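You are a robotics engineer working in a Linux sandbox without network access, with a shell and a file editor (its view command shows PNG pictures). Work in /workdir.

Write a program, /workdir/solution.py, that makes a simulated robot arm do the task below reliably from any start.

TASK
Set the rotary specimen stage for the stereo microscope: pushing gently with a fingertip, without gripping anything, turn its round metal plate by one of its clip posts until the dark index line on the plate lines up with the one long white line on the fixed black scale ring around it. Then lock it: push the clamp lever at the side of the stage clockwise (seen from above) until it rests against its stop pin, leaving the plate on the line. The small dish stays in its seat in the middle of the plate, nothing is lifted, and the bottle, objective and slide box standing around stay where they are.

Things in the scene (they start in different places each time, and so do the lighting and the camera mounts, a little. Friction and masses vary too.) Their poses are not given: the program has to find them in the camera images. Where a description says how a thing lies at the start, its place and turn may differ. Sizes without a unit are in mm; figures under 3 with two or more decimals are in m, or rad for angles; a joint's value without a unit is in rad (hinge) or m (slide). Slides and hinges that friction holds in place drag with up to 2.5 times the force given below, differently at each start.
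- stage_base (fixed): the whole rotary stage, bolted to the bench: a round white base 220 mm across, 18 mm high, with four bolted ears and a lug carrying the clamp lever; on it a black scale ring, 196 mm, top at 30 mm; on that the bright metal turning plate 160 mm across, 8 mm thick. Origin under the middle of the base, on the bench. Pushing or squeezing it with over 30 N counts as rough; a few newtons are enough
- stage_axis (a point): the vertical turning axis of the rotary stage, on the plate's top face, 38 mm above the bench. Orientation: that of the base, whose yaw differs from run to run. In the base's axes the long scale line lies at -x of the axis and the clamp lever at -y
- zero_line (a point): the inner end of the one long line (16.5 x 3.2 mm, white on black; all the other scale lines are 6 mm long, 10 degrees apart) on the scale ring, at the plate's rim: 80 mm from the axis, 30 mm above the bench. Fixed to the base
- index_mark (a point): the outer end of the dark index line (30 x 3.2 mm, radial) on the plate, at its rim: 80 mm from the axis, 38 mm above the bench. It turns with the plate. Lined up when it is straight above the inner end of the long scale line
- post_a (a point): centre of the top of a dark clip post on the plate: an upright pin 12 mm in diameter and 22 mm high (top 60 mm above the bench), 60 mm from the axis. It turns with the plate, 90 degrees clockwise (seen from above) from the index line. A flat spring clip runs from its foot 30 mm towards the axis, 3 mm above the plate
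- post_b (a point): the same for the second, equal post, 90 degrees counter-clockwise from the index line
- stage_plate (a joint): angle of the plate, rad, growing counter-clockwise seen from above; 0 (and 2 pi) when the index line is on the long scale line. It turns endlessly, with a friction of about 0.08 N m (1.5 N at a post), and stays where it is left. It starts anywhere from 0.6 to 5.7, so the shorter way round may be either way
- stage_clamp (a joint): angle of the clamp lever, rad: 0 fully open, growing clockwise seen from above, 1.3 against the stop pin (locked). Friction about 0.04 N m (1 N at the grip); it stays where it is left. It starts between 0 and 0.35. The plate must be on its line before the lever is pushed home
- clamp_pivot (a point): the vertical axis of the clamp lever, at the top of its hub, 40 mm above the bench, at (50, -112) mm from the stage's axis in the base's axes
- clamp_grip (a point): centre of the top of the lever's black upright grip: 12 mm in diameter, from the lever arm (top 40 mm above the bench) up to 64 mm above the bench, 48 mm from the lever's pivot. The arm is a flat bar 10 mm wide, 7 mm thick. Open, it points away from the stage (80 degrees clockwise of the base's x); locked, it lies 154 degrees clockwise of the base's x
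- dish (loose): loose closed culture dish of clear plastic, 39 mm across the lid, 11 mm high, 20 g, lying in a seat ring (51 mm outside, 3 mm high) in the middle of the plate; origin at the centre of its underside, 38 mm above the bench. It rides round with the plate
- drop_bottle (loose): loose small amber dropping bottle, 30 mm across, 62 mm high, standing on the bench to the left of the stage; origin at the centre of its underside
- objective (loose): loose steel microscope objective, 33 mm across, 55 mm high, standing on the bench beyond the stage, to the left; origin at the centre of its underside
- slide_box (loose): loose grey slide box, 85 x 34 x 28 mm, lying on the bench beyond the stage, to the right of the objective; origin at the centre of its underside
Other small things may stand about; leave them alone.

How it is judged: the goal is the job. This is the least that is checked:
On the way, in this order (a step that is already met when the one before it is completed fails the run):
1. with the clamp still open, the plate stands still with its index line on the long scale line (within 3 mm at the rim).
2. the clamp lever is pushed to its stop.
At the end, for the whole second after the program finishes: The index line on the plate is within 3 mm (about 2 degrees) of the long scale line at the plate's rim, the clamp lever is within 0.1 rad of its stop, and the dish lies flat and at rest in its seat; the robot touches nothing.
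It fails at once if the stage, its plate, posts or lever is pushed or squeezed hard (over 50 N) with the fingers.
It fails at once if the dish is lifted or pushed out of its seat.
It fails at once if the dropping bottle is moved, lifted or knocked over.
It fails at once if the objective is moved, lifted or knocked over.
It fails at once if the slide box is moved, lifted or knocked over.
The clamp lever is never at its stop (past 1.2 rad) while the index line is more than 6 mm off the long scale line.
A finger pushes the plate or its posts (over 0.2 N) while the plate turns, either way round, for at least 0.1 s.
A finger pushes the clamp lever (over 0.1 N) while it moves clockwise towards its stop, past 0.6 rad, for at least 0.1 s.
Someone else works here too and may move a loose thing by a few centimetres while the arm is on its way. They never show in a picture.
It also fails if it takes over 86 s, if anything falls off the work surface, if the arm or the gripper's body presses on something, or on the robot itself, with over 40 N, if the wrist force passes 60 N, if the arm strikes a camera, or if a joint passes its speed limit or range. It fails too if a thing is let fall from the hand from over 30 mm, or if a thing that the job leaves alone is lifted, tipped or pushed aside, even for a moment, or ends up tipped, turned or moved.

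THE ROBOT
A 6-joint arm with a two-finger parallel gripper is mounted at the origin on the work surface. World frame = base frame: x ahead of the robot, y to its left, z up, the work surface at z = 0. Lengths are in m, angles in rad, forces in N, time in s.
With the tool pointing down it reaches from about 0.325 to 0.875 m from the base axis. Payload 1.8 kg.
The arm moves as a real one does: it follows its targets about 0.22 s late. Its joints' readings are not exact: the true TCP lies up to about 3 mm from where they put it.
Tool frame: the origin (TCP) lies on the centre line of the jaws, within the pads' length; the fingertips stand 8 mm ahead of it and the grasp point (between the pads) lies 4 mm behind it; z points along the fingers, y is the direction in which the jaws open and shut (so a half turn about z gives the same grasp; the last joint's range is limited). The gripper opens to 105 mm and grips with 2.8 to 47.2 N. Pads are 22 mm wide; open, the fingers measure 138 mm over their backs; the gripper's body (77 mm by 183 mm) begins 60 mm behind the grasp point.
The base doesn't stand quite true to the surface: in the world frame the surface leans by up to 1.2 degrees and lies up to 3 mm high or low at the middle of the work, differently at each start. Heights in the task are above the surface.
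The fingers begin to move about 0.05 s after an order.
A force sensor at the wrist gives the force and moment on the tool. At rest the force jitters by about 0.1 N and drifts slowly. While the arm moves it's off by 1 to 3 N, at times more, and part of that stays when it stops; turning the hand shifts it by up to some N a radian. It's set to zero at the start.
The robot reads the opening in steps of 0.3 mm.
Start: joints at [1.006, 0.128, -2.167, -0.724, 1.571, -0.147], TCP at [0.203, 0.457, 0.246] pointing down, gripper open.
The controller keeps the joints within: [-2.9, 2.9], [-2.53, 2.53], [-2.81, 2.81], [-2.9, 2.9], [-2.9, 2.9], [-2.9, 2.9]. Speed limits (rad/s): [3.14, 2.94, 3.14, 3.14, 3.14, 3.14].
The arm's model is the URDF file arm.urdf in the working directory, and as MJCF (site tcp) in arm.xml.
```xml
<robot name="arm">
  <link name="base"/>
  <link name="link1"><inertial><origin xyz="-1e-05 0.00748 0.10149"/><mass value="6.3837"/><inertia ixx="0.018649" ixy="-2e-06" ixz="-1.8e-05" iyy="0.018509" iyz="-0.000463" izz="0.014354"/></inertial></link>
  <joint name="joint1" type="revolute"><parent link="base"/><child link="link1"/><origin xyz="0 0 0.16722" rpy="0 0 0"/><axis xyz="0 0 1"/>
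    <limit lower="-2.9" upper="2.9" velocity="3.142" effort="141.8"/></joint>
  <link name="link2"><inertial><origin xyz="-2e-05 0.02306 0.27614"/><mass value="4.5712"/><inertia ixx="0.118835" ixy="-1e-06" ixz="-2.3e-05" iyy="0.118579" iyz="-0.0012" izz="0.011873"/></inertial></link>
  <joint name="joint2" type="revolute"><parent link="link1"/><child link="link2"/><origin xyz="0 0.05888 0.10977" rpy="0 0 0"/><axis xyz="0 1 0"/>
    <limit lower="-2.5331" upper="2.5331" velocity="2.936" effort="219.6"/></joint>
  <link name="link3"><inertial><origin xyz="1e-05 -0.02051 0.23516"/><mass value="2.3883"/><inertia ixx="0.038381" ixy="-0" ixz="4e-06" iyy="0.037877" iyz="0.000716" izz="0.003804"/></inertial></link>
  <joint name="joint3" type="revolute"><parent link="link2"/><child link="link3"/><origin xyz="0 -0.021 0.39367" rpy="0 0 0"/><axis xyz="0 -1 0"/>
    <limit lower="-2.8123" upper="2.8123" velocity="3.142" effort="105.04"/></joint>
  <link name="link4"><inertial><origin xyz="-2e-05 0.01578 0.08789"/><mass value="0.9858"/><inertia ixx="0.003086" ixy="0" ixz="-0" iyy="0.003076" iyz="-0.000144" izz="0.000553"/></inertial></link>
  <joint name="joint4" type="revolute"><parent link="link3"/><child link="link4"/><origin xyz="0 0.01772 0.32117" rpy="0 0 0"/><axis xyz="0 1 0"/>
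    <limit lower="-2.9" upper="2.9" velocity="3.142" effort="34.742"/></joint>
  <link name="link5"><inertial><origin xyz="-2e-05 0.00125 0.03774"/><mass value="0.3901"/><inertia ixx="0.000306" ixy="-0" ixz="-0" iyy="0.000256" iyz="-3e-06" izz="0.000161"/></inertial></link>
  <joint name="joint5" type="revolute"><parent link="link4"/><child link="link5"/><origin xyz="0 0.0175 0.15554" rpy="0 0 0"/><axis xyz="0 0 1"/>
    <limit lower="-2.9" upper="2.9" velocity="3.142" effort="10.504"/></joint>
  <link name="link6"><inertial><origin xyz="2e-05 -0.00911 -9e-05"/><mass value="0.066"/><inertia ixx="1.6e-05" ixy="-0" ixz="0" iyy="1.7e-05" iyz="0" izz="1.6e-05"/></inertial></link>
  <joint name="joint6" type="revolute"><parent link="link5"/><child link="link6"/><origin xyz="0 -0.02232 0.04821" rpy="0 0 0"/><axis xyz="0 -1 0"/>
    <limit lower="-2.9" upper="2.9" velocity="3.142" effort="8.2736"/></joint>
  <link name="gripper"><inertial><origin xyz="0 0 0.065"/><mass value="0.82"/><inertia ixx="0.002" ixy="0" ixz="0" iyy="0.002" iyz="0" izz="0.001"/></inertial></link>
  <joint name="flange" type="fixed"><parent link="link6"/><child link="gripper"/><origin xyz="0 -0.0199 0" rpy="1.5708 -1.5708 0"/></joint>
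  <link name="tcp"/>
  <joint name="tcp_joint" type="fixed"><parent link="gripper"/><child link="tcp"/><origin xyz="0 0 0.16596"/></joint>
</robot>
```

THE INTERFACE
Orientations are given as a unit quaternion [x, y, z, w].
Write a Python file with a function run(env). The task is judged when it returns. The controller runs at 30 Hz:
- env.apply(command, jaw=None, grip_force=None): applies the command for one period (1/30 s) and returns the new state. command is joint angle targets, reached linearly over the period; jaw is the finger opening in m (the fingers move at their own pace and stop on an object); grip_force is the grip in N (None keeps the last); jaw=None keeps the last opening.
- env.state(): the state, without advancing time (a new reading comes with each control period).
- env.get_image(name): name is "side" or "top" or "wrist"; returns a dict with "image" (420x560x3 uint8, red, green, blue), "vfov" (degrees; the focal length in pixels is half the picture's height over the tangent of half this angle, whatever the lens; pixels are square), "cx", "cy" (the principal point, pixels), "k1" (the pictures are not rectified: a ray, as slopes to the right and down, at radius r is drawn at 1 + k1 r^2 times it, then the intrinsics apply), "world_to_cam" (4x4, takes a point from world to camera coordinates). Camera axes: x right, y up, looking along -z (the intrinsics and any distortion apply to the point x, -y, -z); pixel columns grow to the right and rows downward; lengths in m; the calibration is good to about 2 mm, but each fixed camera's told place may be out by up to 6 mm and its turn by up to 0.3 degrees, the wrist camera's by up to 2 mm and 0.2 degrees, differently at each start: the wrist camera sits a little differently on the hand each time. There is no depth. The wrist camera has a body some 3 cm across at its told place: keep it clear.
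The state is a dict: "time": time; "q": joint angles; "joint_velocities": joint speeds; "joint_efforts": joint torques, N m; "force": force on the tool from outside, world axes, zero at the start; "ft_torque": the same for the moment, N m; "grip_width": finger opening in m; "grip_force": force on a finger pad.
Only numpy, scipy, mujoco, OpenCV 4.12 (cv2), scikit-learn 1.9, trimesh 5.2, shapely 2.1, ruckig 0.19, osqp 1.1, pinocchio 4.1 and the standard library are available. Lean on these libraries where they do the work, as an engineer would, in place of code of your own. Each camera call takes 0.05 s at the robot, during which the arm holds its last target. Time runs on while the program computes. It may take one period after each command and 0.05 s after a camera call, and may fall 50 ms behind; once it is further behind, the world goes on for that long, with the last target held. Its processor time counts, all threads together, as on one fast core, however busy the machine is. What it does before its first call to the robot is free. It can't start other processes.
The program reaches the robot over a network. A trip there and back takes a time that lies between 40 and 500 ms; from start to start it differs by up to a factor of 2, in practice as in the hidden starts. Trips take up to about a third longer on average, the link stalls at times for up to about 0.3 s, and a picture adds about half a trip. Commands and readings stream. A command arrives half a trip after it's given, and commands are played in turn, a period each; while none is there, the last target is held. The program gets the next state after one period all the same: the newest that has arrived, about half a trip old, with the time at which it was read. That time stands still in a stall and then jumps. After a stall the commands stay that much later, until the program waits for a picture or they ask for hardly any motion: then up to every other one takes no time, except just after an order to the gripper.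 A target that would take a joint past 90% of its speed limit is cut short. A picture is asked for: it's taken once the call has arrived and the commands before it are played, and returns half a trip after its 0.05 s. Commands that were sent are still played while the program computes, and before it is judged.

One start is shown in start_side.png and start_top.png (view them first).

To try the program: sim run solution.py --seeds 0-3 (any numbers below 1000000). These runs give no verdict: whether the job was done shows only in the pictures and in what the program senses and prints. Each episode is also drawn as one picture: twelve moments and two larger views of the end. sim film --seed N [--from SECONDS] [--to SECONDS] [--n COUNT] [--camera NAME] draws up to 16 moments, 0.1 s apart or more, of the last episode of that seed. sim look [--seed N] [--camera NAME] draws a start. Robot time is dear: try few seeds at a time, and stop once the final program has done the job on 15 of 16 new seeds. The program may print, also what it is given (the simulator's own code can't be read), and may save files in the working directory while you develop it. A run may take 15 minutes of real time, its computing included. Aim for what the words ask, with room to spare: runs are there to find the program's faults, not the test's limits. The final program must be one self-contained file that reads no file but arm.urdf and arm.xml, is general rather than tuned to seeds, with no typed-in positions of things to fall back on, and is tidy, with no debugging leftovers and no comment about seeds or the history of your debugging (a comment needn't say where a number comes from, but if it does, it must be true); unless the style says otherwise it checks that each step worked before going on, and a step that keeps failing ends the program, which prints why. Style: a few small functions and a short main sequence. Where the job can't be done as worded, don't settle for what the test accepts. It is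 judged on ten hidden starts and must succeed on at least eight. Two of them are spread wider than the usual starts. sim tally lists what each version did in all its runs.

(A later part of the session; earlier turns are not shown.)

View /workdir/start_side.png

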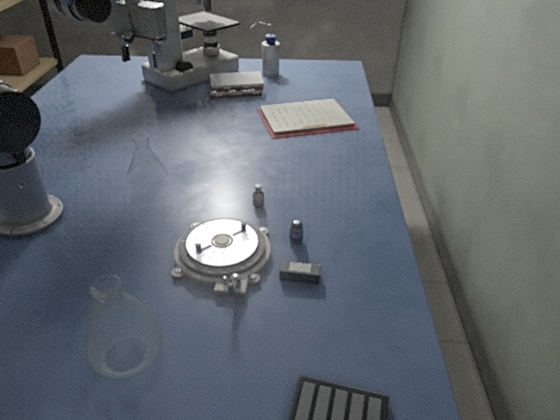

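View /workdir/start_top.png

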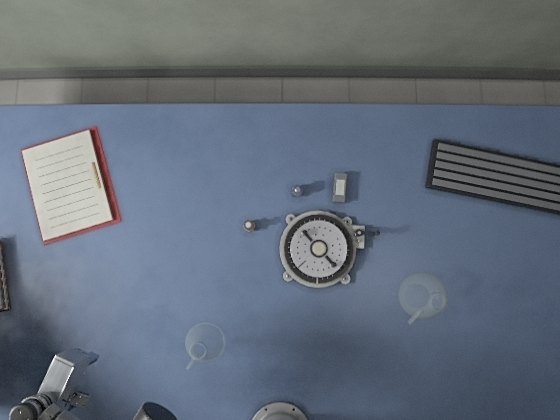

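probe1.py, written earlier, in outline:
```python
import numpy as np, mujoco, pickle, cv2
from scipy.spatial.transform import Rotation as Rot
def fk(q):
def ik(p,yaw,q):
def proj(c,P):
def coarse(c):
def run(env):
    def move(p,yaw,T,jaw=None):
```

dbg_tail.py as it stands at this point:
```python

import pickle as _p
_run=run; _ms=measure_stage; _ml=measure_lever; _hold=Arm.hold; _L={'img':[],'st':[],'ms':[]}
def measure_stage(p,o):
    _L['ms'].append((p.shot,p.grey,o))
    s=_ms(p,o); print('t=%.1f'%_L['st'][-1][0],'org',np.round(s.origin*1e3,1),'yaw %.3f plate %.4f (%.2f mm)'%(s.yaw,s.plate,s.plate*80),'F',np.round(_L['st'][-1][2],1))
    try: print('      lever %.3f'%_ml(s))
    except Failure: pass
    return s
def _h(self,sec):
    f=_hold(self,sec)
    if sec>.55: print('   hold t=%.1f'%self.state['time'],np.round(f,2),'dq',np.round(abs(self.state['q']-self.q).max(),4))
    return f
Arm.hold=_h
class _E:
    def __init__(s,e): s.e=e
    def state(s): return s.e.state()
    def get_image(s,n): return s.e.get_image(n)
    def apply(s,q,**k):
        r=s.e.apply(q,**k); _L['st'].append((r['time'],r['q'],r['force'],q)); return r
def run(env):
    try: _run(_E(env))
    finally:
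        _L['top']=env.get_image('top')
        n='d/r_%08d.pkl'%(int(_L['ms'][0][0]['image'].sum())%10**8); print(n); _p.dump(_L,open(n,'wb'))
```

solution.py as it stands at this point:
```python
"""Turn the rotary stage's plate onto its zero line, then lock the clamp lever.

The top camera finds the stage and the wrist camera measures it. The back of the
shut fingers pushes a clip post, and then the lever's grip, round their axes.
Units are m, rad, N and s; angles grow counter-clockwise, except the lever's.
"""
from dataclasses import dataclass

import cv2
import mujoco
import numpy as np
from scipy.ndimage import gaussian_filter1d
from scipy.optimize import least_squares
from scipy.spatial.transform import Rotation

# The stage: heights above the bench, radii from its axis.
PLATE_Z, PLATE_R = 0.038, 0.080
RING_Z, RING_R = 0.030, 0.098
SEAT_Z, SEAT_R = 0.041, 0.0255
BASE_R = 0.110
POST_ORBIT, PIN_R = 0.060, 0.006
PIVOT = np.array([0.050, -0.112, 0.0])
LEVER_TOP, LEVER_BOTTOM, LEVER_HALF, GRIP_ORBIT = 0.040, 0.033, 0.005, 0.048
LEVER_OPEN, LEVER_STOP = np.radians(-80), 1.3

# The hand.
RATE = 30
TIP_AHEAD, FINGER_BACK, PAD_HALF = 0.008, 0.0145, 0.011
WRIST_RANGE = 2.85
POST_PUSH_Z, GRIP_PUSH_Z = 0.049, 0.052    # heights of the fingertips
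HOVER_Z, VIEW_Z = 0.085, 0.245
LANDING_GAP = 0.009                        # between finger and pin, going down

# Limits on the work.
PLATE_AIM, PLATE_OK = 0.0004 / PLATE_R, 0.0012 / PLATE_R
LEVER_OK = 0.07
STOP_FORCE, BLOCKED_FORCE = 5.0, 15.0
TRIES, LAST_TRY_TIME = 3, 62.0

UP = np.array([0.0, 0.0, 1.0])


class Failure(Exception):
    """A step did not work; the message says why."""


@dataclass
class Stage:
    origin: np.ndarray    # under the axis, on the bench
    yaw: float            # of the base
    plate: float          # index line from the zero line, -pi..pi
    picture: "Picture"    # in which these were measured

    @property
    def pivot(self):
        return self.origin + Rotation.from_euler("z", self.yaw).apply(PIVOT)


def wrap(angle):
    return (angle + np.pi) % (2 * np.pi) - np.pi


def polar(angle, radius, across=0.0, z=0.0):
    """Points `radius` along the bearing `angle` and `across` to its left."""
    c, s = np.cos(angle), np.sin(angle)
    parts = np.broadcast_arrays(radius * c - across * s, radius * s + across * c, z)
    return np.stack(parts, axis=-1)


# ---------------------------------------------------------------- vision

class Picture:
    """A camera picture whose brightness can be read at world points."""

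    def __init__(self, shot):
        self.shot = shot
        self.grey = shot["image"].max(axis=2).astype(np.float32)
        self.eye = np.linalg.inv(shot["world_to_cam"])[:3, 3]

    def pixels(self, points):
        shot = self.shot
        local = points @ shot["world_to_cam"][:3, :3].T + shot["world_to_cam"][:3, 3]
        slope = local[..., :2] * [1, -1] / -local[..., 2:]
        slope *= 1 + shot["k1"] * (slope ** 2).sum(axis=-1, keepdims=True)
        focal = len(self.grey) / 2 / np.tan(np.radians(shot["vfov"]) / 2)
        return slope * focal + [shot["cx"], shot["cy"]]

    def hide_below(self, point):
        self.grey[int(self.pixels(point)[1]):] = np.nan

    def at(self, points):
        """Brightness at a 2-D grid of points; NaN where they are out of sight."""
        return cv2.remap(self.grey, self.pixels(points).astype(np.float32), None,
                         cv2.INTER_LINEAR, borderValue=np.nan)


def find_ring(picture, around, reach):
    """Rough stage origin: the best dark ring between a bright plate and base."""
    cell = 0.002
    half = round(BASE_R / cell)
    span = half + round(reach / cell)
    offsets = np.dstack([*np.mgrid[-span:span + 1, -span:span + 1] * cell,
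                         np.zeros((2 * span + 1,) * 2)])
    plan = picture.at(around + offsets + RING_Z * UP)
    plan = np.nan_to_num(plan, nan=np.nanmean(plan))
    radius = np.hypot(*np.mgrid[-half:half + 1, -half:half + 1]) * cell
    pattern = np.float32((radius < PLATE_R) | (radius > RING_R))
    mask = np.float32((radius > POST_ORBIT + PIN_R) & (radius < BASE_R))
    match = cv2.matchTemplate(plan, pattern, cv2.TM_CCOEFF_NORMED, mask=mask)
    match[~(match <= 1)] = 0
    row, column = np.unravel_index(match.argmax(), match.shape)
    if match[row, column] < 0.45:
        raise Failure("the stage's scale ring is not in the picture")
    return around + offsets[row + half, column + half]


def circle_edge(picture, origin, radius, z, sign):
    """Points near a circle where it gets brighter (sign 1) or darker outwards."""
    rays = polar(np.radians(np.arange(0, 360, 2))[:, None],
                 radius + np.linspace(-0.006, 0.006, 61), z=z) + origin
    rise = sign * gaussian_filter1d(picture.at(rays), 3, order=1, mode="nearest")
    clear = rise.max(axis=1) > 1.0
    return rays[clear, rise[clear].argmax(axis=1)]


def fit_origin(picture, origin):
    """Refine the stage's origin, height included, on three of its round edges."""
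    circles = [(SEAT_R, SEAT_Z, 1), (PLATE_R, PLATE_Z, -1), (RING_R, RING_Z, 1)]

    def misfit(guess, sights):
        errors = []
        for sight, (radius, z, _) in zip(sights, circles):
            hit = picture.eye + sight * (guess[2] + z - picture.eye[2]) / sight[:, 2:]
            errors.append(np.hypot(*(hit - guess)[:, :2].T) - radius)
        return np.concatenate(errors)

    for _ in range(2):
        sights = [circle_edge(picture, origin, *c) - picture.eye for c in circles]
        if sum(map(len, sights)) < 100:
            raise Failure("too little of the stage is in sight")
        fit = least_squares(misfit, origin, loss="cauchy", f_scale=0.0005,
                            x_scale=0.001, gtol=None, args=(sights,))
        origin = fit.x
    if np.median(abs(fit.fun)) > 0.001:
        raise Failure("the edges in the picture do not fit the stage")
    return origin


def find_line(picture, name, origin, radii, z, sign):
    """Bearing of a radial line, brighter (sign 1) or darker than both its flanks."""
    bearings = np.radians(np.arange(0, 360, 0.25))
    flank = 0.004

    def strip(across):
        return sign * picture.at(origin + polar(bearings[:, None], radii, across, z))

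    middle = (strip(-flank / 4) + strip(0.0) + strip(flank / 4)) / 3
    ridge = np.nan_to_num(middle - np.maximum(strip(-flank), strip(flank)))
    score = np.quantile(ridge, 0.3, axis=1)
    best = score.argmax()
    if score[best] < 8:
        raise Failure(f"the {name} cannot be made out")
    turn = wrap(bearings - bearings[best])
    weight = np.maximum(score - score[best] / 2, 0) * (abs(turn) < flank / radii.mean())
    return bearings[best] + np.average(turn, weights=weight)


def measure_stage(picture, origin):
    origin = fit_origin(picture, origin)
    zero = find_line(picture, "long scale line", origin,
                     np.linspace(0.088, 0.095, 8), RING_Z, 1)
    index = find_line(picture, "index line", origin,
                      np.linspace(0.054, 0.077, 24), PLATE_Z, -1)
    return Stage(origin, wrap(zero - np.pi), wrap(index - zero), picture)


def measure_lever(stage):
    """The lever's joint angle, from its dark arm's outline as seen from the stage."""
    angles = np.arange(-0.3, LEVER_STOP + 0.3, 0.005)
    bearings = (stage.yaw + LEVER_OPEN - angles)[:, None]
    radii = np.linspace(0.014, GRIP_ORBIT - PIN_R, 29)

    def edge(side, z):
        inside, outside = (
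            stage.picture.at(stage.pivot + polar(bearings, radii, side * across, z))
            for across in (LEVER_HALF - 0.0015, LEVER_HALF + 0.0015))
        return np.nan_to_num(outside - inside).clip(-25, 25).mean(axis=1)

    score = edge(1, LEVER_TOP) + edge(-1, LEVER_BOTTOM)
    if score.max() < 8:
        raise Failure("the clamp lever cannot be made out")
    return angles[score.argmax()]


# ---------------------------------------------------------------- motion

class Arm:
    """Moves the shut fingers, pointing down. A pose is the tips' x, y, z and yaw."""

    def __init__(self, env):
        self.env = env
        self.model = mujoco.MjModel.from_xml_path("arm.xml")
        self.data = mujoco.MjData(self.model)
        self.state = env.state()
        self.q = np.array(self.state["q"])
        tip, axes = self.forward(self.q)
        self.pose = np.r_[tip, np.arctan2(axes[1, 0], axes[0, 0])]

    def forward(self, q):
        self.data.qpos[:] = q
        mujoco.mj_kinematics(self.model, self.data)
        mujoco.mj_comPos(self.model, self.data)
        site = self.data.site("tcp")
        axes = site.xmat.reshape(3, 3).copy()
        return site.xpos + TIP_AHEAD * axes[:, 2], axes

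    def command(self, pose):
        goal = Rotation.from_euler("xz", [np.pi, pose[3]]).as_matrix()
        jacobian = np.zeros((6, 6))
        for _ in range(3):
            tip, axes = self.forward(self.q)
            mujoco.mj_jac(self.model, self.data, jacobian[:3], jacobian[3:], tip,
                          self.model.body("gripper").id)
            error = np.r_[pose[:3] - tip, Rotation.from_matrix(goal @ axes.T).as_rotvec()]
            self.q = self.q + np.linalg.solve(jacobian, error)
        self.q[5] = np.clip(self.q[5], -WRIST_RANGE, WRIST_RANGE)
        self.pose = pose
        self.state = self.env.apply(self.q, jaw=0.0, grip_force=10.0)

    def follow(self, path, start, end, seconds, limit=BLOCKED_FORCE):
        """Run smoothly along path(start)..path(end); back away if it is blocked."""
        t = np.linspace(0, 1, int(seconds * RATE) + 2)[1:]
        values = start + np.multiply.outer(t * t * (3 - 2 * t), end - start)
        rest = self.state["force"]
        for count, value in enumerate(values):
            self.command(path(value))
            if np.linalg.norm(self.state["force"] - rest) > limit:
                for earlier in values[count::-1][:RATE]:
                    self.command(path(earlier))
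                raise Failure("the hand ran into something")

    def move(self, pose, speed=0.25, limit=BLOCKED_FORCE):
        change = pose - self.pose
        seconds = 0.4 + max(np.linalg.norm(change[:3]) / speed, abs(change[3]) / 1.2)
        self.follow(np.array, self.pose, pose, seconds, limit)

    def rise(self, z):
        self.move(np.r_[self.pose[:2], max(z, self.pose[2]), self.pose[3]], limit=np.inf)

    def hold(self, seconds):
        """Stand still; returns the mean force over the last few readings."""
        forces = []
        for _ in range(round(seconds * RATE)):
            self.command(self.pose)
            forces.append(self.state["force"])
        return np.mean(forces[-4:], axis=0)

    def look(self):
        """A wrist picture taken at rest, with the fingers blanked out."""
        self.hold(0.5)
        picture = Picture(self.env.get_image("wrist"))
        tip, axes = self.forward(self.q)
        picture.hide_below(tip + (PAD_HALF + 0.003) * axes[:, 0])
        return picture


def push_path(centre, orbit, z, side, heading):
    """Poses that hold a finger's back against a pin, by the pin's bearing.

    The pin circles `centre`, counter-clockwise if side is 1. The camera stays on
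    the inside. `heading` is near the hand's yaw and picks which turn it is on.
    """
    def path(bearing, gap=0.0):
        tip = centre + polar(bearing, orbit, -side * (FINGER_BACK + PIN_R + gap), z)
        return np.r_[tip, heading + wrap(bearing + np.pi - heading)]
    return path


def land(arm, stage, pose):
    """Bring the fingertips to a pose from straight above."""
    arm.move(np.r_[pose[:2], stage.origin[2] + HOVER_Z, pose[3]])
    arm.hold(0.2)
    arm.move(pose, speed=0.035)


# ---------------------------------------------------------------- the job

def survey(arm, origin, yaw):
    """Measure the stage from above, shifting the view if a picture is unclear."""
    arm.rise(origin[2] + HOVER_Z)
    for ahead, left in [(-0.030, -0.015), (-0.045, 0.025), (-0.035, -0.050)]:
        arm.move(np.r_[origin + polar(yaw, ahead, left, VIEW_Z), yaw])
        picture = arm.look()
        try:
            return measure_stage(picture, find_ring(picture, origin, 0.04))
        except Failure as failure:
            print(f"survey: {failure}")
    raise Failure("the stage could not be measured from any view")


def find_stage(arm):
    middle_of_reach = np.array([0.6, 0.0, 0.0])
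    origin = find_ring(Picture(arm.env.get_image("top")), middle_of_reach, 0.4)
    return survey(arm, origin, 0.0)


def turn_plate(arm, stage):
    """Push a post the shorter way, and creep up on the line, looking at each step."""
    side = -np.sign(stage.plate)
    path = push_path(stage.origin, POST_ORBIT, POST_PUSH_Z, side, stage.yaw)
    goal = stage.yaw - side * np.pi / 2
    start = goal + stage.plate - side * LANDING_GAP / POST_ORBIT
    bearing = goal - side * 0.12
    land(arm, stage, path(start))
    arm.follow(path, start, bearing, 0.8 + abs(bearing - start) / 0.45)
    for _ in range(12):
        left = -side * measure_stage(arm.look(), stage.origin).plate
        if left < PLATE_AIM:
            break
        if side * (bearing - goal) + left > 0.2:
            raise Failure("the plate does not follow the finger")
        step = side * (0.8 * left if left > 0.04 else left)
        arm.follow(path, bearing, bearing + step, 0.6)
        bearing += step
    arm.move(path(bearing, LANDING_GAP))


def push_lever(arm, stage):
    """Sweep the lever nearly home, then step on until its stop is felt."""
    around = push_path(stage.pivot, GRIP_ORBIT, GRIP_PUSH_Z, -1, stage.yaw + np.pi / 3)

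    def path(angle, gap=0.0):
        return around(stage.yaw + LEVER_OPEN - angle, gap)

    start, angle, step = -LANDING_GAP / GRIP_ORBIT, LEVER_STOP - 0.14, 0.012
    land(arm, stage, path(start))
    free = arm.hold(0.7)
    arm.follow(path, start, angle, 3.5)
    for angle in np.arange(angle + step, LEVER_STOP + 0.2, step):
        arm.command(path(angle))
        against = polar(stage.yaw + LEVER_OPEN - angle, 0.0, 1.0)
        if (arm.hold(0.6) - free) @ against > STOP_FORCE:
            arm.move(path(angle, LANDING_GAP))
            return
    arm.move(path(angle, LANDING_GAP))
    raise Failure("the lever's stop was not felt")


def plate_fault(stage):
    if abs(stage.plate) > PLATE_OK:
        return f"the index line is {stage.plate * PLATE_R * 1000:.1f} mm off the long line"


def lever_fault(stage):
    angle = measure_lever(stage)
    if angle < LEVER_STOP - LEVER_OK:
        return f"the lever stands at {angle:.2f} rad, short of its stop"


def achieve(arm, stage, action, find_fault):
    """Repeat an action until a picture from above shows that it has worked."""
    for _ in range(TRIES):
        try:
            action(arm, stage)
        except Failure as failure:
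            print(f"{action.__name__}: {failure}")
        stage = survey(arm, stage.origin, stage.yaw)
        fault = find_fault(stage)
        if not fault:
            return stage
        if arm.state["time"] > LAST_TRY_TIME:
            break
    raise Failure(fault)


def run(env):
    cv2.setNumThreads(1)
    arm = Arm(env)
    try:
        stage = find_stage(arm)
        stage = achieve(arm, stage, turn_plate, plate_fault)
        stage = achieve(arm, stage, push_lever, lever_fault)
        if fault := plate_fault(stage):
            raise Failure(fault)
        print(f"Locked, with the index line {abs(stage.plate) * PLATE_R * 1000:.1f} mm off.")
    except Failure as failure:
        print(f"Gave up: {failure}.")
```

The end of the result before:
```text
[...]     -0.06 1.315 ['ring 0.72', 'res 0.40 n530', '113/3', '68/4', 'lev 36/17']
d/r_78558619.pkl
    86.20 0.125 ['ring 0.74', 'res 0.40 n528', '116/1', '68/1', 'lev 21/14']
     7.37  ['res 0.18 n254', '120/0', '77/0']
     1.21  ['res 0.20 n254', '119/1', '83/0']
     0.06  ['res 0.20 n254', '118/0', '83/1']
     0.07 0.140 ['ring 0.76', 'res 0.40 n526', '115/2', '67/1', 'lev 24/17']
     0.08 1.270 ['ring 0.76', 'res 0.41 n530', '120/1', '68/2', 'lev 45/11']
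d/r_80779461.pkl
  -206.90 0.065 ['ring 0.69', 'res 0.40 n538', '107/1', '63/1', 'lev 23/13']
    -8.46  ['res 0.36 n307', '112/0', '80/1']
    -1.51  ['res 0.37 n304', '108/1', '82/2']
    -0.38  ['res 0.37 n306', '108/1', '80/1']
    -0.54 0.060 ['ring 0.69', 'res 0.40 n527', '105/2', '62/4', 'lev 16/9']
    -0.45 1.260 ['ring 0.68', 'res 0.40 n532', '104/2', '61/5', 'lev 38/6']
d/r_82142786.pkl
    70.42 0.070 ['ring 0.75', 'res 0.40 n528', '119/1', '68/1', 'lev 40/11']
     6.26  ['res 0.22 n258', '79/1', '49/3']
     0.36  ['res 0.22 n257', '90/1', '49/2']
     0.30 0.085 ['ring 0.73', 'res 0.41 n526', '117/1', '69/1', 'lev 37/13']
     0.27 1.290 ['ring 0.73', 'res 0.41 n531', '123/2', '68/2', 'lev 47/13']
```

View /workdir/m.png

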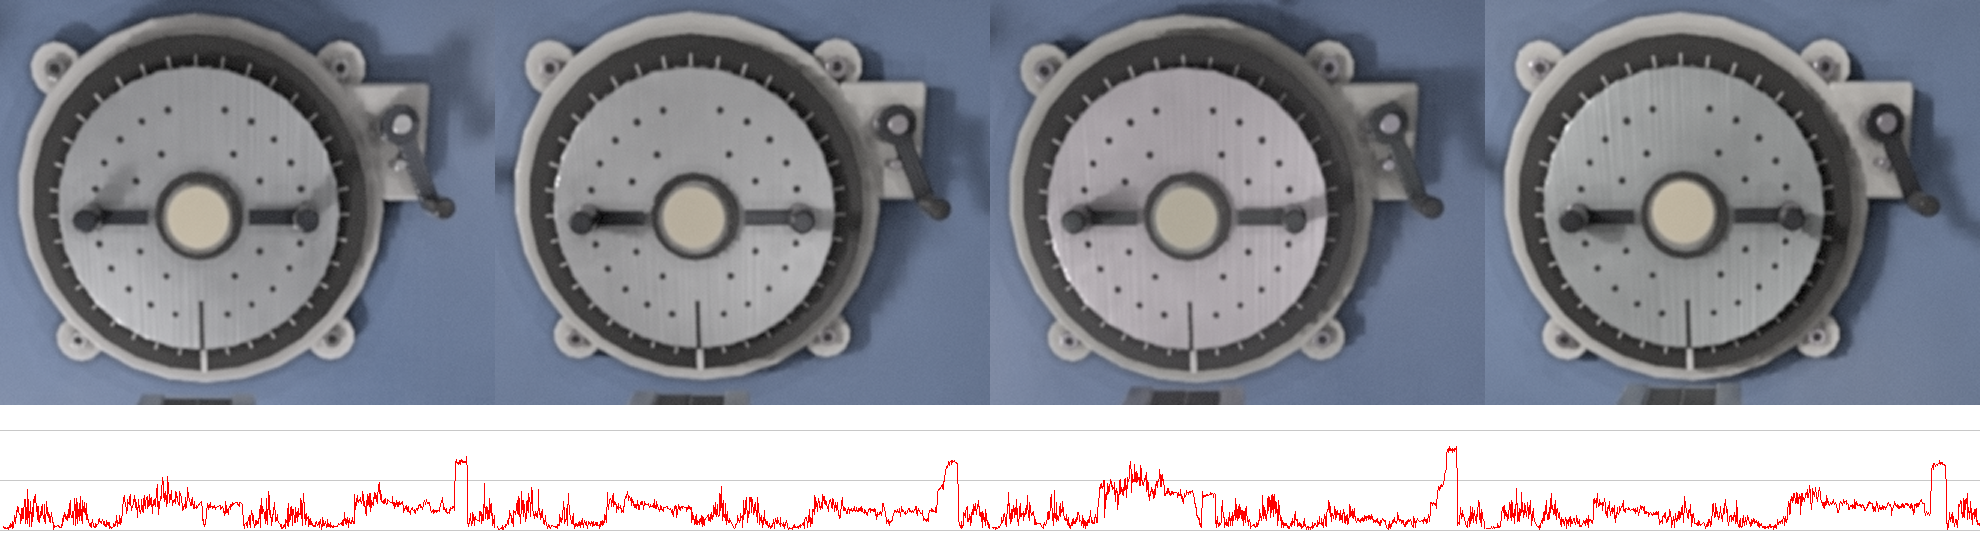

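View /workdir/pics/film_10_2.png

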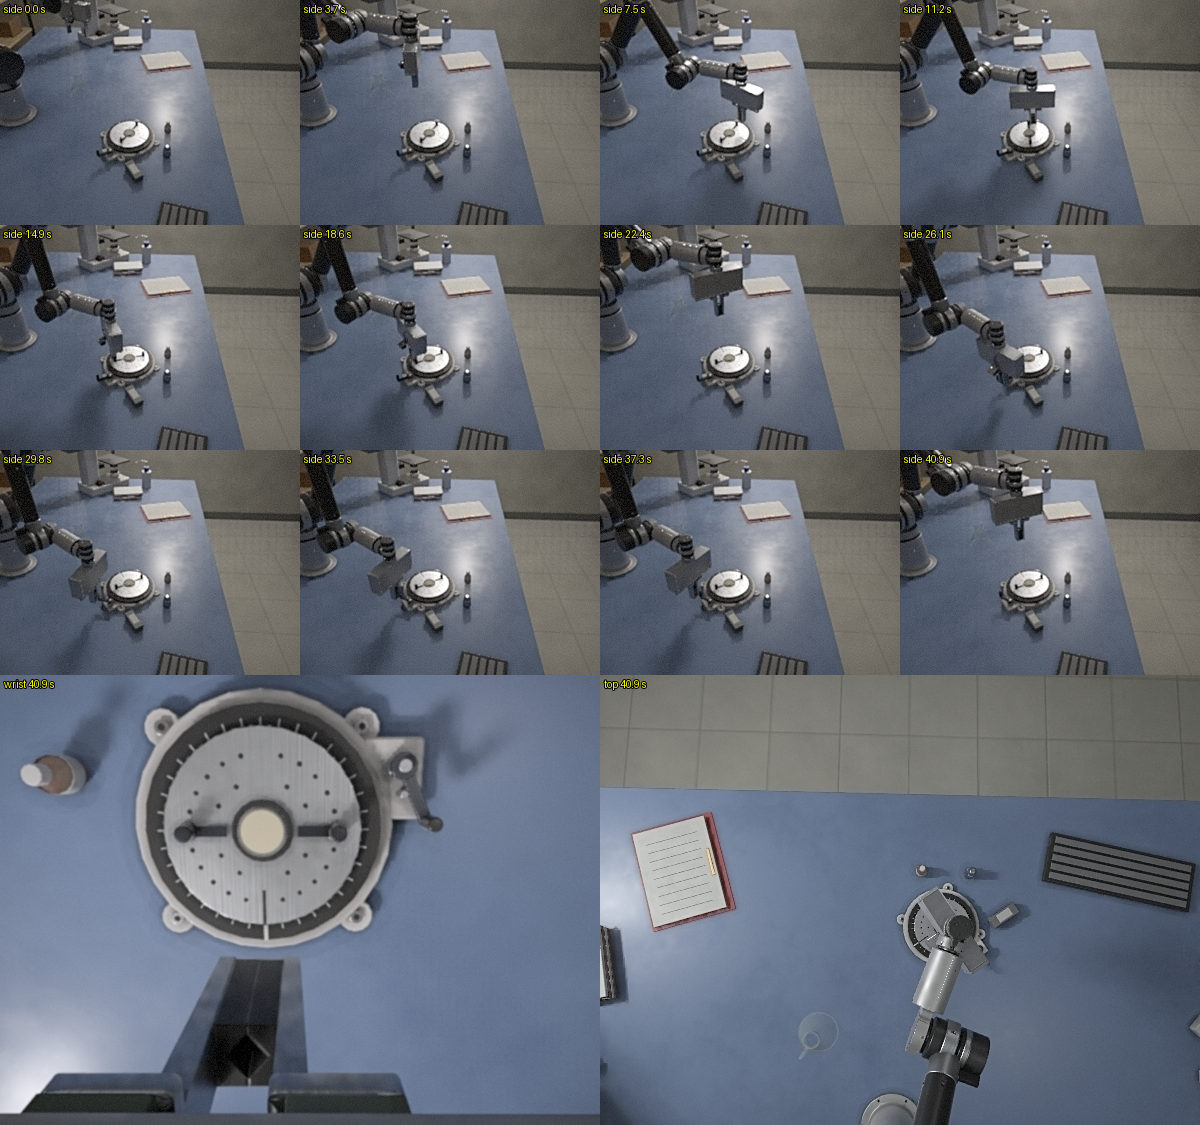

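```bash
cd /workdir; python - <<'E'
s=open('solution.py').read()
def rep(a,b):
    global s
    assert s.count(a)==1,a; s=s.replace(a,b)
rep("0.008, 0.0145, 0.011","0.008, 0.015, 0.011")
rep("3, 62.0","3, 55.0")
rep('''    if score.max() < 8:
        raise Failure("the clamp lever cannot be made out")
    return angles[score.argmax()]
''','''    return angles[score.argmax()] if score.max() > 20 else None
''')
rep('''"""The lever's joint angle, from its dark arm's outline as seen from the stage."""''','''"""The lever's joint angle from its dark arm's outline, or None if unclear."""''')
rep('''    angle = measure_lever(stage)
''','''    angle = measure_lever(stage)
    if angle is None:
        return "the lever cannot be seen at its stop"
''')
rep('''    """Repeat an action until a picture from above shows that it has worked."""''','''    """Repeat an action until a survey finds no fault; returns that survey."""''')
open('solution.py','w').write(s)
E
sed -i "s/try: print('      lever %.3f'%_ml(s))/try: print('      lever',_ml(s))/" dbg_tail.py
cat > inj.py <<'E'

_tp=turn_plate; _pl=push_lever; _n={'p':0,'l':0}
def turn_plate(arm,stage):
    global PLATE_AIM
    _n['p']+=1
    _tp(arm,stage)
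    if _n['p']==1:
        side=-np.sign(stage.plate); path=push_path(stage.origin,POST_ORBIT,POST_PUSH_Z,side,stage.yaw); g=stage.yaw-side*np.pi/2
        arm.move(path(g+side*.05),speed=.02); arm.move(path(g+side*.05,LANDING_GAP))
def push_lever(arm,stage):
    global LEVER_STOP
    _n['l']+=1
    if _n['l']==1:
        around = push_path(stage.pivot, GRIP_ORBIT, GRIP_PUSH_Z, -1, stage.yaw + np.pi / 3)
        path=lambda a: around(stage.yaw+LEVER_OPEN-a)
        land(arm,stage,path(-.19)); arm.follow(path,-.19,1.1,2.); arm.move(path(1.)); return
    _pl(arm,stage)
E
cat solution.py dbg_tail.py inj.py > dbg.py; sim run dbg.py --seeds 6 | grep -v "hold t"
python - <<'E'
from solution import *
class E:
    def state(s): return dict(q=[1.006,.128,-2.167,-.724,1.571,-.147],force=np.zeros(3),time=0)
    def apply(s,q,**k): s.Q.append(q.copy()); return s.state()
np.set_printoptions(precision=2,suppress=True)
Q=[];V=0
for x in(.44,.68):
 for y in(-.22,0,.22):
  for yaw in(-1.2,0,.9):
   for pl in(-3.1,3.1):
    e=E();e.Q=[];a=Arm(e);o=np.array([x,y,0]);st=Stage(o,yaw,pl,None)
    a.move(np.r_[o+[-.03,0,VIEW_Z],0]); side=-np.sign(pl);p=push_path(o,.06,.049,side,yaw);g=yaw-side*np.pi/2
    land(a,st,p(g+pl-side*.15));a.follow(p,g+pl-side*.15,g,7.5);a.rise(.085);a.move(np.r_[o+[-.03,0,VIEW_Z],yaw])
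    p=push_path(st.pivot,.048,.052,-1,yaw+np.pi/3);b=yaw+LEVER_OPEN;land(a,st,p(b+.19));a.follow(p,b+.19,b-1.4,3.5)
    q=np.array(e.Q);Q.append(q);V=np.maximum(V,abs(np.diff(q,axis=0)).max(0)*30)
Q=np.vstack(Q);print(Q.min(0),Q.max(0),V)
E
```

```text
seed 6: ran (58.6 s)
  peaks (forces smoothed over 0.04 s; joint_speed as a share of its limit): {'wrist_N': 8.94, 'joint_speed': 0.51}
  printed:
    t=3.8 org [566.5 -18.3   3. ] yaw -0.457 plate -0.6636 (-53.08 mm) F [ 0.1 -0.7  0.1]
          lever 0.16500000000000042
    t=9.6 org [567.4 -18.    3.2] yaw -0.453 plate -0.2036 (-16.29 mm) F [-5.7 -1.1  0.8]
          lever None
    t=10.8 org [567.5 -18.    3.3] yaw -0.455 plate -0.0422 (-3.37 mm) F [-5.1 -1.4  0.1]
          lever None
    t=12.2 org [567.5 -18.    3.3] yaw -0.455 plate 0.0663 (5.31 mm) F [-2.3  3.4 -1.5]
          lever None
    t=17.0 org [566.3 -17.9   2.7] yaw -0.460 plate 0.0724 (5.79 mm) F [-0.2 -0.7  0. ]
          lever 0.15500000000000042
    t=21.9 org [565.8 -16.2   2.9] yaw -0.456 plate 0.0719 (5.75 mm) F [-0.1 -0.3  0.4]
          lever None
    t=23.2 org [565.8 -16.2   2.9] yaw -0.456 plate 0.0545 (4.36 mm) F [-3.4  0.2  2.2]
          lever None
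    t=24.6 org [565.8 -16.1   2.9] yaw -0.456 plate 0.0096 (0.77 mm) F [-3.9 -0.5  0.7]
          lever None
    t=25.8 org [565.8 -16.2   2.9] yaw -0.456 plate -0.0026 (-0.21 mm) F [-4.  -1.4  1.5]
          lever None
    t=29.3 org [566.4 -18.    2.7] yaw -0.460 plate -0.0015 (-0.12 mm) F [-0.1 -0.7 -0.1]
          lever 0.15500000000000042
    t=37.9 org [566.3 -18.    2.7] yaw -0.460 plate -0.0015 (-0.12 mm) F [ 0.1 -0.2 -0.9]
          lever 1.0150000000000012
    t=56.9 org [566.3 -18.    2.8] yaw -0.459 plate -0.0025 (-0.20 mm) F [ 0.5 -0.4  0.3]
          lever 1.2600000000000013
    Locked, with the index line 0.2 mm off.
    d/r_79283597.pkl
seed 6 drawn, picture: /workdir/pics/film_11_6.png
1 run
[-0.99 -0.38 -2.95 -2.37  1.57 -2.85] [ 1.01  1.31 -0.6  -0.32  1.57  2.85] [1.01 0.93 0.72 1.24 0.   1.73]
```

```bash
cd /workdir; python - <<'E'
import pickle,cv2,numpy as np
from solution import *
L=pickle.load(open('d/r_79283597.pkl','rb')); im=[m[0]['image'][...,::-1] for m in L['ms']]
t=np.array([s[0] for s in L['st']]);F=np.array([s[2] for s in L['st']])
P=np.full((420,1680,3),255,np.uint8);T=28
for y in range(-10,11,2): cv2.line(P,(0,210-y*20),(1680,210-y*20),(220,)*3)
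for x in range(0,T,2): cv2.putText(P,str(x),(int(x/T*1680),415),0,.4,(0,0,0))
for k,c in enumerate([(0,0,255),(0,160,0),(255,0,0)]): cv2.polylines(P,[np.c_[t/T*1680,210-F[:,k]*20].astype(np.int32)],False,c)
cv2.imwrite('m.png',np.vstack([np.hstack(im[1:4]),np.hstack(im[6:9]),P]))
np.set_printoptions(precision=4,suppress=True)
for s in L['st']:
    if 8.5<s[0]<13 and int(s[0]*30)%6==0: print(round(s[0],2),s[1]-s[3],s[2].round(1))
E
```

View /workdir/m.png

```text
8.62 [ 0.0137 -0.0023 -0.0232 -0.0189 -0.0001  0.1049] [-5.5  0.   1.9]
8.82 [ 0.0109 -0.0018 -0.021  -0.0169 -0.0002  0.0775] [-5.8 -0.6  1.5]
9.02 [ 0.0079 -0.001  -0.017  -0.0136 -0.0003  0.0426] [-5.2  0.1  2.2]
9.22 [ 0.0055 -0.0001 -0.013  -0.0104 -0.0003  0.0116] [-5.4 -1.6  1. ]
9.42 [ 0.0047  0.0001 -0.0118 -0.0094 -0.0002  0.0021] [-4.7 -0.6  0.3]
9.81 [ 0.0055 -0.0002 -0.0131 -0.0104 -0.0003  0.0117] [-5.3 -1.1  1.1]
9.81 [ 0.006  -0.0004 -0.0143 -0.0113 -0.0003  0.02  ] [-5.3 -1.1  1.1]
10.02 [ 0.0098 -0.0021 -0.0223 -0.0175 -0.0002  0.0761] [-5.1 -0.5  0.6]
10.22 [ 0.0119 -0.0035 -0.0286 -0.0222 -0.0003  0.1137] [-5.9 -1.3  1.5]
10.42 [ 0.0085 -0.002  -0.0218 -0.0168 -0.0004  0.0661] [-6.7 -1.6  0. ]
10.62 [ 0.0053 -0.0002 -0.0141 -0.0109 -0.0004  0.0167] [-5.2 -2.2  0.3]
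10.82 [ 0.0045  0.0002 -0.0121 -0.0093 -0.0004  0.0029] [-5.5 -2.   0.2]
11.22 [ 0.0049  0.     -0.013  -0.01   -0.0004  0.0082] [-5.5 -1.8 -0.1]
11.43 [ 0.0058 -0.0003 -0.0149 -0.0121 -0.0003  0.0191] [-5.7 -1.3 -1. ]
11.62 [ 0.0063 -0.0004 -0.0143 -0.0111 -0.0003  0.0167] [-4.9 -1.6  0. ]
11.82 [ 0.0053  0.0001 -0.0112 -0.0084  0.0002  0.0048] [-2.6  2.1 -1. ]
12.03 [ 0.0025  0.0003 -0.004  -0.0031  0.0003  0.0008] [-2.5  3.1 -1.9]
12.62 [-0.0007  0.0027  0.011   0.0083  0.0004 -0.0012] [-2.1  3.2 -0.5]
12.82 [-0.0018  0.006   0.0265  0.0205  0.0004 -0.0023] [-2.   3.7 -0.7]
```

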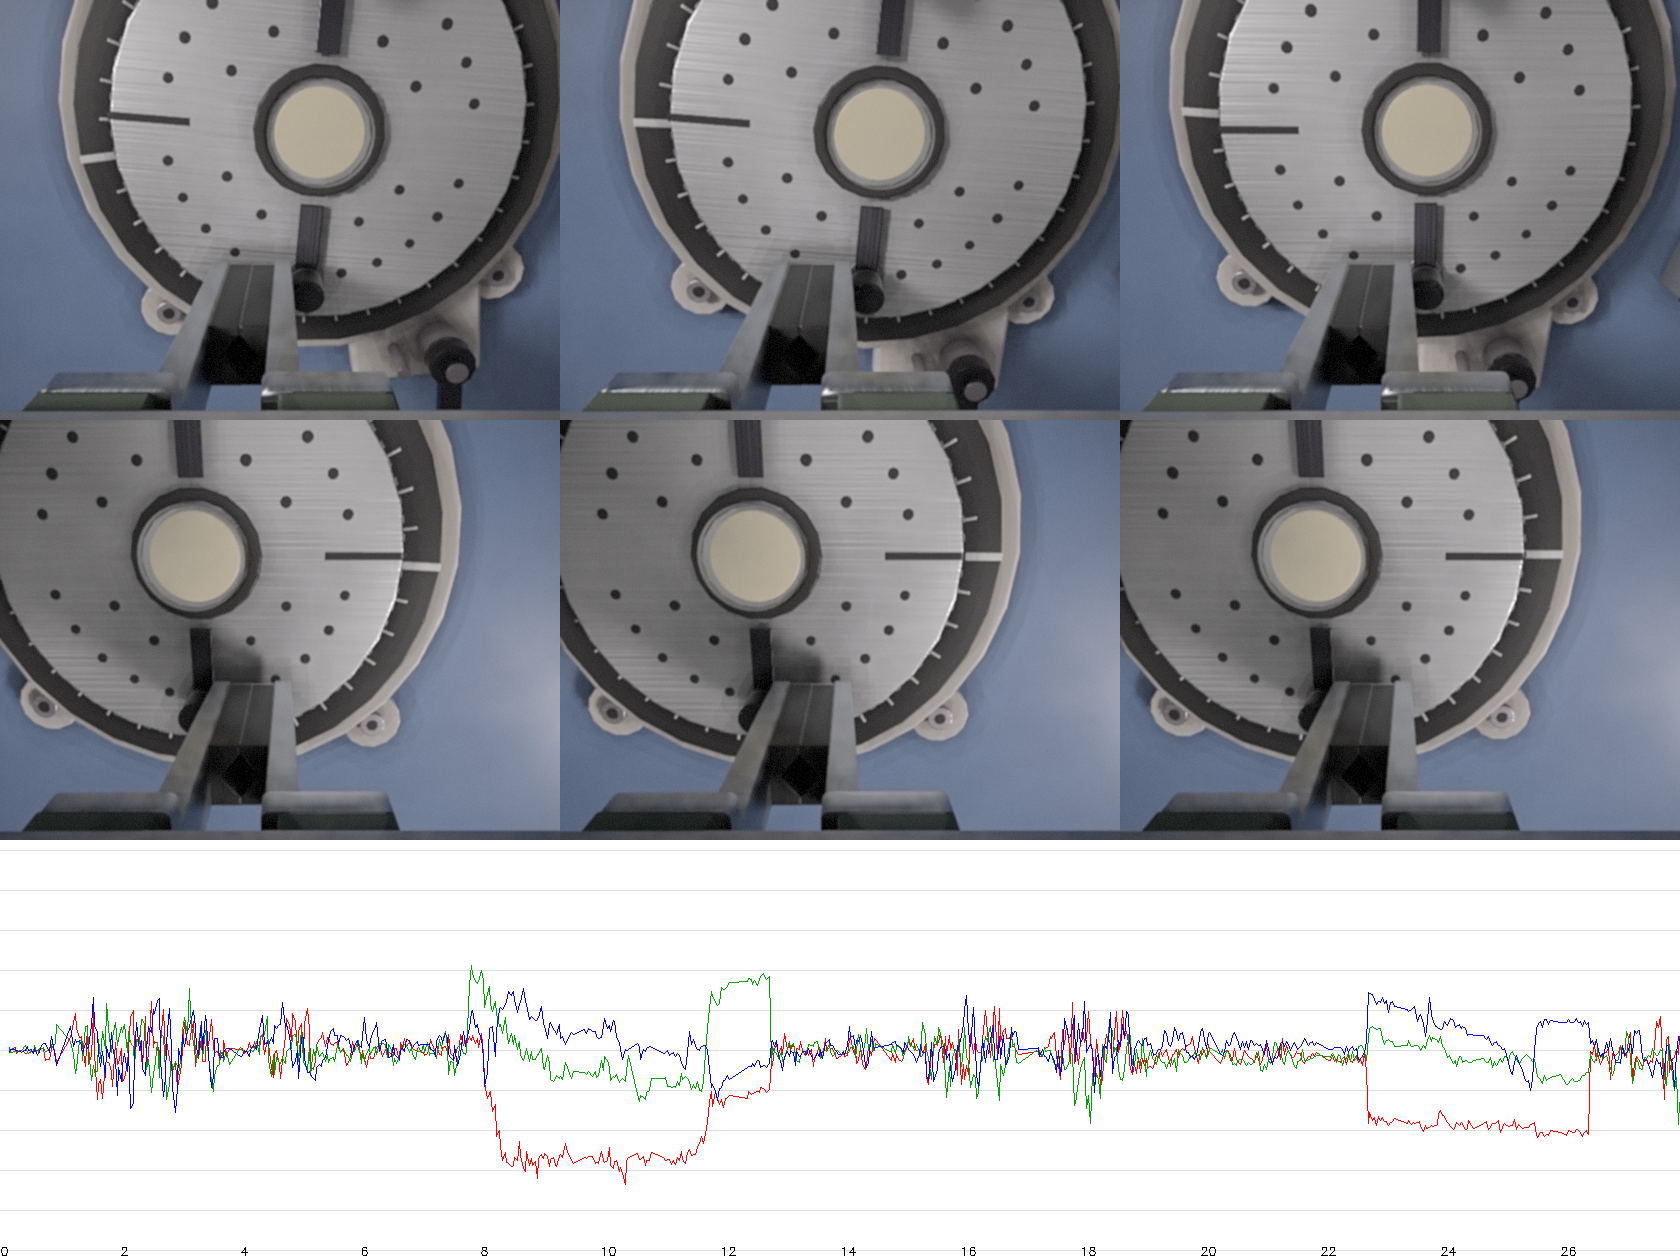

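```bash
cd /workdir; cat > lag.py <<'E'
import pickle,glob,sys,numpy as np
from probe1 import fk
np.set_printoptions(precision=1,suppress=True)
for f in sys.argv[1:] or sorted(glob.glob('d/r_*')):
    S=pickle.load(open(f,'rb'))['st']; print(f); n=0
    for i in range(1,len(S)-1):
        n=n+1 if np.abs(S[i][3]-S[i-1][3]).max()<1e-6 else 0
        if n>=13 and np.abs(S[i+1][3]-S[i][3]).max()>=1e-6:
            e=(fk(S[i][1])[0]-fk(S[i][3])[0])*1e3
            if np.linalg.norm(S[i][2])>3.5 or np.linalg.norm(e)>.8: print('  t%.1f'%S[i][0],'F',S[i][2],'|F| %.1f'%np.linalg.norm(S[i][2]),'e',e)
E
python lag.py
```

```text
d/r_77978607.pkl
  t17.8 F [ 0.1 -0.4 -0. ] |F| 0.4 e [-2.  -1.9 -2.2]
  t25.4 F [ 0.6 -1.6 -1.6] |F| 2.4 e [-0.7 -1.1 -0.1]
  t31.1 F [-0.1 -7.6 -1.1] |F| 7.7 e [ 0.2 -0.4  0.1]
d/r_78558619.pkl
  t16.8 F [ 0.3  0.  -0.5] |F| 0.6 e [-2.6  1.2 -4.2]
  t31.8 F [ 3.3 -2.5 -1.4] |F| 4.4 e [ 0.  -0.1  0.1]
  t32.4 F [ 4.2 -4.9 -2.2] |F| 6.8 e [ 0.3 -0.5  0.2]
d/r_79283597.pkl
  t3.8 F [ 0.1 -0.7  0.1] |F| 0.7 e [-1.2  1.5 -0. ]
  t9.6 F [-5.7 -1.1  0.8] |F| 5.8 e [-3.8  3.4 -1.3]
  t10.8 F [-5.1 -1.4  0.1] |F| 5.3 e [-4.   3.4 -1.5]
  t12.2 F [-2.3  3.4 -1.5] |F| 4.3 e [-0.5  0.8 -0.3]
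  t17.0 F [-0.2 -0.7  0. ] |F| 0.7 e [-2.7  0.2 -3.6]
  t23.2 F [-3.4  0.2  2.2] |F| 4.1 e [-0.2  0.3 -0.1]
  t24.6 F [-3.9 -0.5  0.7] |F| 4.0 e [-0.1  0.4 -0.1]
  t25.8 F [-4.  -1.4  1.5] |F| 4.5 e [ 0.1  0.4 -0.1]
  t29.3 F [-0.1 -0.7 -0.1] |F| 0.8 e [-1.4  3.1 -2.3]
  t37.9 F [ 0.1 -0.2 -0.9] |F| 0.9 e [-1.4 -1.7 -3.1]
  t53.5 F [ 1.  -3.6 -0.4] |F| 3.7 e [-0.  -0.3 -0. ]
  t54.1 F [ 3.7 -6.3 -4.5] |F| 8.6 e [-0.1 -0.7  0.2]
d/r_80779461.pkl
  t3.7 F [0.2 0.6 0.1] |F| 0.6 e [-0.4  0.6  0.4]
  t14.5 F [-0.5  3.7 -0.1] |F| 3.7 e [0.3 0.1 0.4]
  t15.8 F [-2.9  1.2 -2.2] |F| 3.8 e [ 0.1 -0.1  0.7]
  t20.6 F [ 0.2  0.1 -0. ] |F| 0.2 e [-1.3 -0.  -1.9]
  t35.6 F [ 2.5 -3.7 -0.2] |F| 4.5 e [ 0.  -0.4  0. ]
  t36.2 F [ 0.4 -8.   0.5] |F| 8.0 e [ 0.1 -0.7  0. ]
d/r_82142786.pkl
  t3.3 F [-0.2  0.2  0.8] |F| 0.8 e [-1.8  1.4 -0.1]
  t9.6 F [-1.5 -1.1 -0.5] |F| 1.9 e [-0.5  0.9 -0.1]
  t14.2 F [0.4 0.2 0.2] |F| 0.5 e [-1.8  1.8 -2. ]
  t18.7 F [-0.1 -0.   0.2] |F| 0.2 e [ 1.  -0.1  0.7]
  t29.8 F [-0.2 -6.1  2. ] |F| 6.5 e [ 0.4 -0.3  0.2]
d/r_85142537.pkl
  t13.1 F [-1.9 -2.3 -2. ] |F| 3.6 e [ 0.1 -0.1  0.1]
  t14.4 F [-2.8 -1.3 -2.5] |F| 3.9 e [-0.1 -0.   0.2]
  t15.7 F [-2.2 -1.7 -2.4] |F| 3.7 e [ 0.2 -0.1  0.4]
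  t19.1 F [-0.2 -0.2 -0.2] |F| 0.4 e [-1.1  0.4 -1.7]
  t31.2 F [ 6.  -2.7 -0.9] |F| 6.6 e [ 0.5 -0.2  0.2]
d/r_85266362.pkl
  t4.3 F [ 0.3 -0.1  0. ] |F| 0.3 e [-0.3  0.6  0.4]
  t15.7 F [-0.3  2.  -1.3] |F| 2.4 e [ 0.5 -0.2  1.2]
  t21.9 F [ 0.3 -0.6  0.7] |F| 1.0 e [-3.5  1.  -4.8]
  t36.3 F [-2.9 -6.3 -0.6] |F| 6.9 e [-0.1 -0.4  0.2]
```

```bash
cd /workdir; python - <<'E'
s=open('solution.py').read()
def rep(a,b):
    global s
    assert s.count(a)==1,a; s=s.replace(a,b)
rep('''        self.hold(0.5)
        picture = Picture(self.env.get_image("wrist"))
''','''        self.hold(0.6)
        picture = Picture(self.env.get_image("wrist"))
        self.command(self.pose)
''')
rep('''    def look(self):''','''    def lag(self):
        """How far, sideways, the fingertips stand from their target."""
        return np.linalg.norm(self.forward(self.state["q"])[0][:2] - self.pose[:2])

    def look(self):''')
rep('''            break
        if side * (bearing''','''            break
        if arm.lag() > MAX_LAG:
            # A hand held back by friction would catch up later and overshoot.
            arm.move(path(bearing, LANDING_GAP), speed=0.03)
            arm.move(path(bearing), speed=0.01)
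            continue
        if side * (bearing''')
rep("LEVER_OK = 0.07\n","LEVER_OK = 0.07\nMAX_LAG = 0.0008\n")
open('solution.py','w').write(s)
E
cat >> dbg_tail.py <<'E'
_lag=Arm.lag
def _lg(s):
    v=_lag(s); print('      lag %.2f'%(v*1e3)); return v
Arm.lag=_lg
E
cat solution.py dbg_tail.py > dbg.py; sim run dbg.py --seeds 6-9 | grep -v "hold t\|lever None"
```

```text
seed 6: ran (41.5 s)
  peaks (forces smoothed over 0.04 s; joint_speed as a share of its limit): {'wrist_N': 6.45, 'joint_speed': 0.51}
  printed:
    t=4.1 org [566.5 -18.3   3. ] yaw -0.457 plate -0.6628 (-53.02 mm) F [-0.  -0.2 -0.2]
          lever 0.17000000000000043
    t=10.0 org [567.4 -18.    3.2] yaw -0.452 plate -0.2038 (-16.30 mm) F [-5.8 -1.1  0.8]
          lag 5.11
    t=12.8 org [567.3 -18.    3.1] yaw -0.453 plate -0.1034 (-8.28 mm) F [-0.3  0.1 -0.2]
          lag 0.77
    t=14.3 org [567.4 -17.9   3.2] yaw -0.453 plate -0.0404 (-3.23 mm) F [-3.5  0.8  1.3]
          lag 0.18
    t=15.7 org [567.4 -17.9   3.1] yaw -0.453 plate -0.0068 (-0.55 mm) F [-2.9  1.6 -0.3]
          lag 0.05
    t=17.3 org [567.4 -17.9   3.1] yaw -0.453 plate -0.0008 (-0.06 mm) F [-2.9  1.6 -1.1]
    t=20.8 org [566.3 -17.9   2.7] yaw -0.459 plate -0.0012 (-0.10 mm) F [ 0.1 -0.4  0.3]
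          lever 0.15500000000000042
    t=40.0 org [566.3 -17.9   2.8] yaw -0.459 plate -0.0015 (-0.12 mm) F [ 0.3 -0.5  0.2]
          lever 1.2650000000000012
    Locked, with the index line 0.1 mm off.
    d/r_79270834.pkl
seed 7: ran (38.76 s)
  peaks (forces smoothed over 0.04 s; joint_speed as a share of its limit): {'wrist_N': 8.62, 'joint_speed': 0.51}
  printed:
    t=3.8 org [612.1 122.7   1.9] yaw -0.308 plate 2.1256 (170.05 mm) F [-0.2 -0.2 -0.2]
          lever 0.2650000000000005
    t=12.9 org [612.5 123.4   1.3] yaw -0.308 plate 0.1098 (8.79 mm) F [-3.1 -1.4 -1.3]
          lag 0.03
    t=14.3 org [612.5 123.4   1.3] yaw -0.307 plate 0.0245 (1.96 mm) F [-3.1 -1.7  0.2]
          lag 0.42
    t=15.8 org [612.6 123.4   1.3] yaw -0.307 plate 0.0019 (0.15 mm) F [-3.4 -1.5  0.8]
    t=19.4 org [612.3 122.9   2.1] yaw -0.308 plate 0.0012 (0.10 mm) F [ 0.1  0.1 -0. ]
          lever 0.2550000000000005
    t=37.3 org [612.3 122.9   2. ] yaw -0.308 plate 0.0013 (0.10 mm) F [-0.1 -0.5 -0.1]
          lever 1.2950000000000015
    Locked, with the index line 0.1 mm off.
    d/r_78278071.pkl
seed 8: ran (38.61 s)
  peaks (forces smoothed over 0.04 s; joint_speed as a share of its limit): {'wrist_N': 9.84, 'joint_speed': 0.5}
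  printed:
    t=3.8 org [518.   67.1  -1.3] yaw -0.090 plate -1.2571 (-100.57 mm) F [ 0.2  0.6 -0.1]
          lever 0.07000000000000034
    t=11.0 org [518.4  66.7  -0.8] yaw -0.086 plate -0.1348 (-10.79 mm) F [-1.9  2.3 -1.7]
          lag 0.11
    t=12.6 org [518.5  66.8  -0.8] yaw -0.085 plate -0.0256 (-2.05 mm) F [-2.3  0.   1.8]
          lag 0.18
    t=14.1 org [518.5  66.8  -0.8] yaw -0.085 plate -0.0035 (-0.28 mm) F [-0.3  0.5  0.1]
    t=17.8 org [518.1  67.2  -1.3] yaw -0.089 plate -0.0055 (-0.44 mm) F [-0.4  0.7 -0.2]
          lever 0.06500000000000034
    t=37.0 org [518.1  67.2  -1.3] yaw -0.090 plate -0.0058 (-0.46 mm) F [0.  0.2 0.4]
          lever 1.2600000000000013
    Locked, with the index line 0.5 mm off.
    d/r_79054499.pkl
seed 9: ran (41.2 s)
  peaks (forces smoothed over 0.04 s; joint_speed as a share of its limit): {'wrist_N': 9.95, 'joint_speed': 0.48}
  printed:
    t=3.8 org [535.4  53.2  -1.3] yaw 0.166 plate -2.0400 (-163.20 mm) F [-0.1 -0.4 -0.2]
          lever 0.2650000000000005
    t=12.8 org [536.2  54.5  -0.6] yaw 0.168 plate -0.1272 (-10.18 mm) F [-2.5  2.1 -0.2]
          lag 0.14
    t=14.2 org [ 5.362e+02  5.470e+01 -5.000e-01] yaw 0.169 plate -0.0316 (-2.53 mm) F [-2.6  1.2  0.7]
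          lag 0.01
    t=15.7 org [ 5.362e+02  5.460e+01 -5.000e-01] yaw 0.168 plate -0.0011 (-0.08 mm) F [-2.6  0.8  0.7]
    t=19.3 org [535.6  53.2  -1.3] yaw 0.166 plate -0.0011 (-0.09 mm) F [-0.  -0.2 -0.2]
          lever 0.2550000000000005
    t=39.7 org [535.6  53.2  -1.5] yaw 0.166 plate -0.0015 (-0.12 mm) F [-0.4 -0.3 -0.5]
          lever 1.2800000000000014
    Locked, with the index line 0.1 mm off.
    d/r_82305389.pkl
seed 6 drawn, picture: /workdir/pics/film_15_6.png
seed 7 drawn, picture: /workdir/pics/film_15_7.png
seed 8 drawn, picture: /workdir/pics/film_15_8.png
seed 9 drawn, picture: /workdir/pics/film_15_9.png
4 run
```

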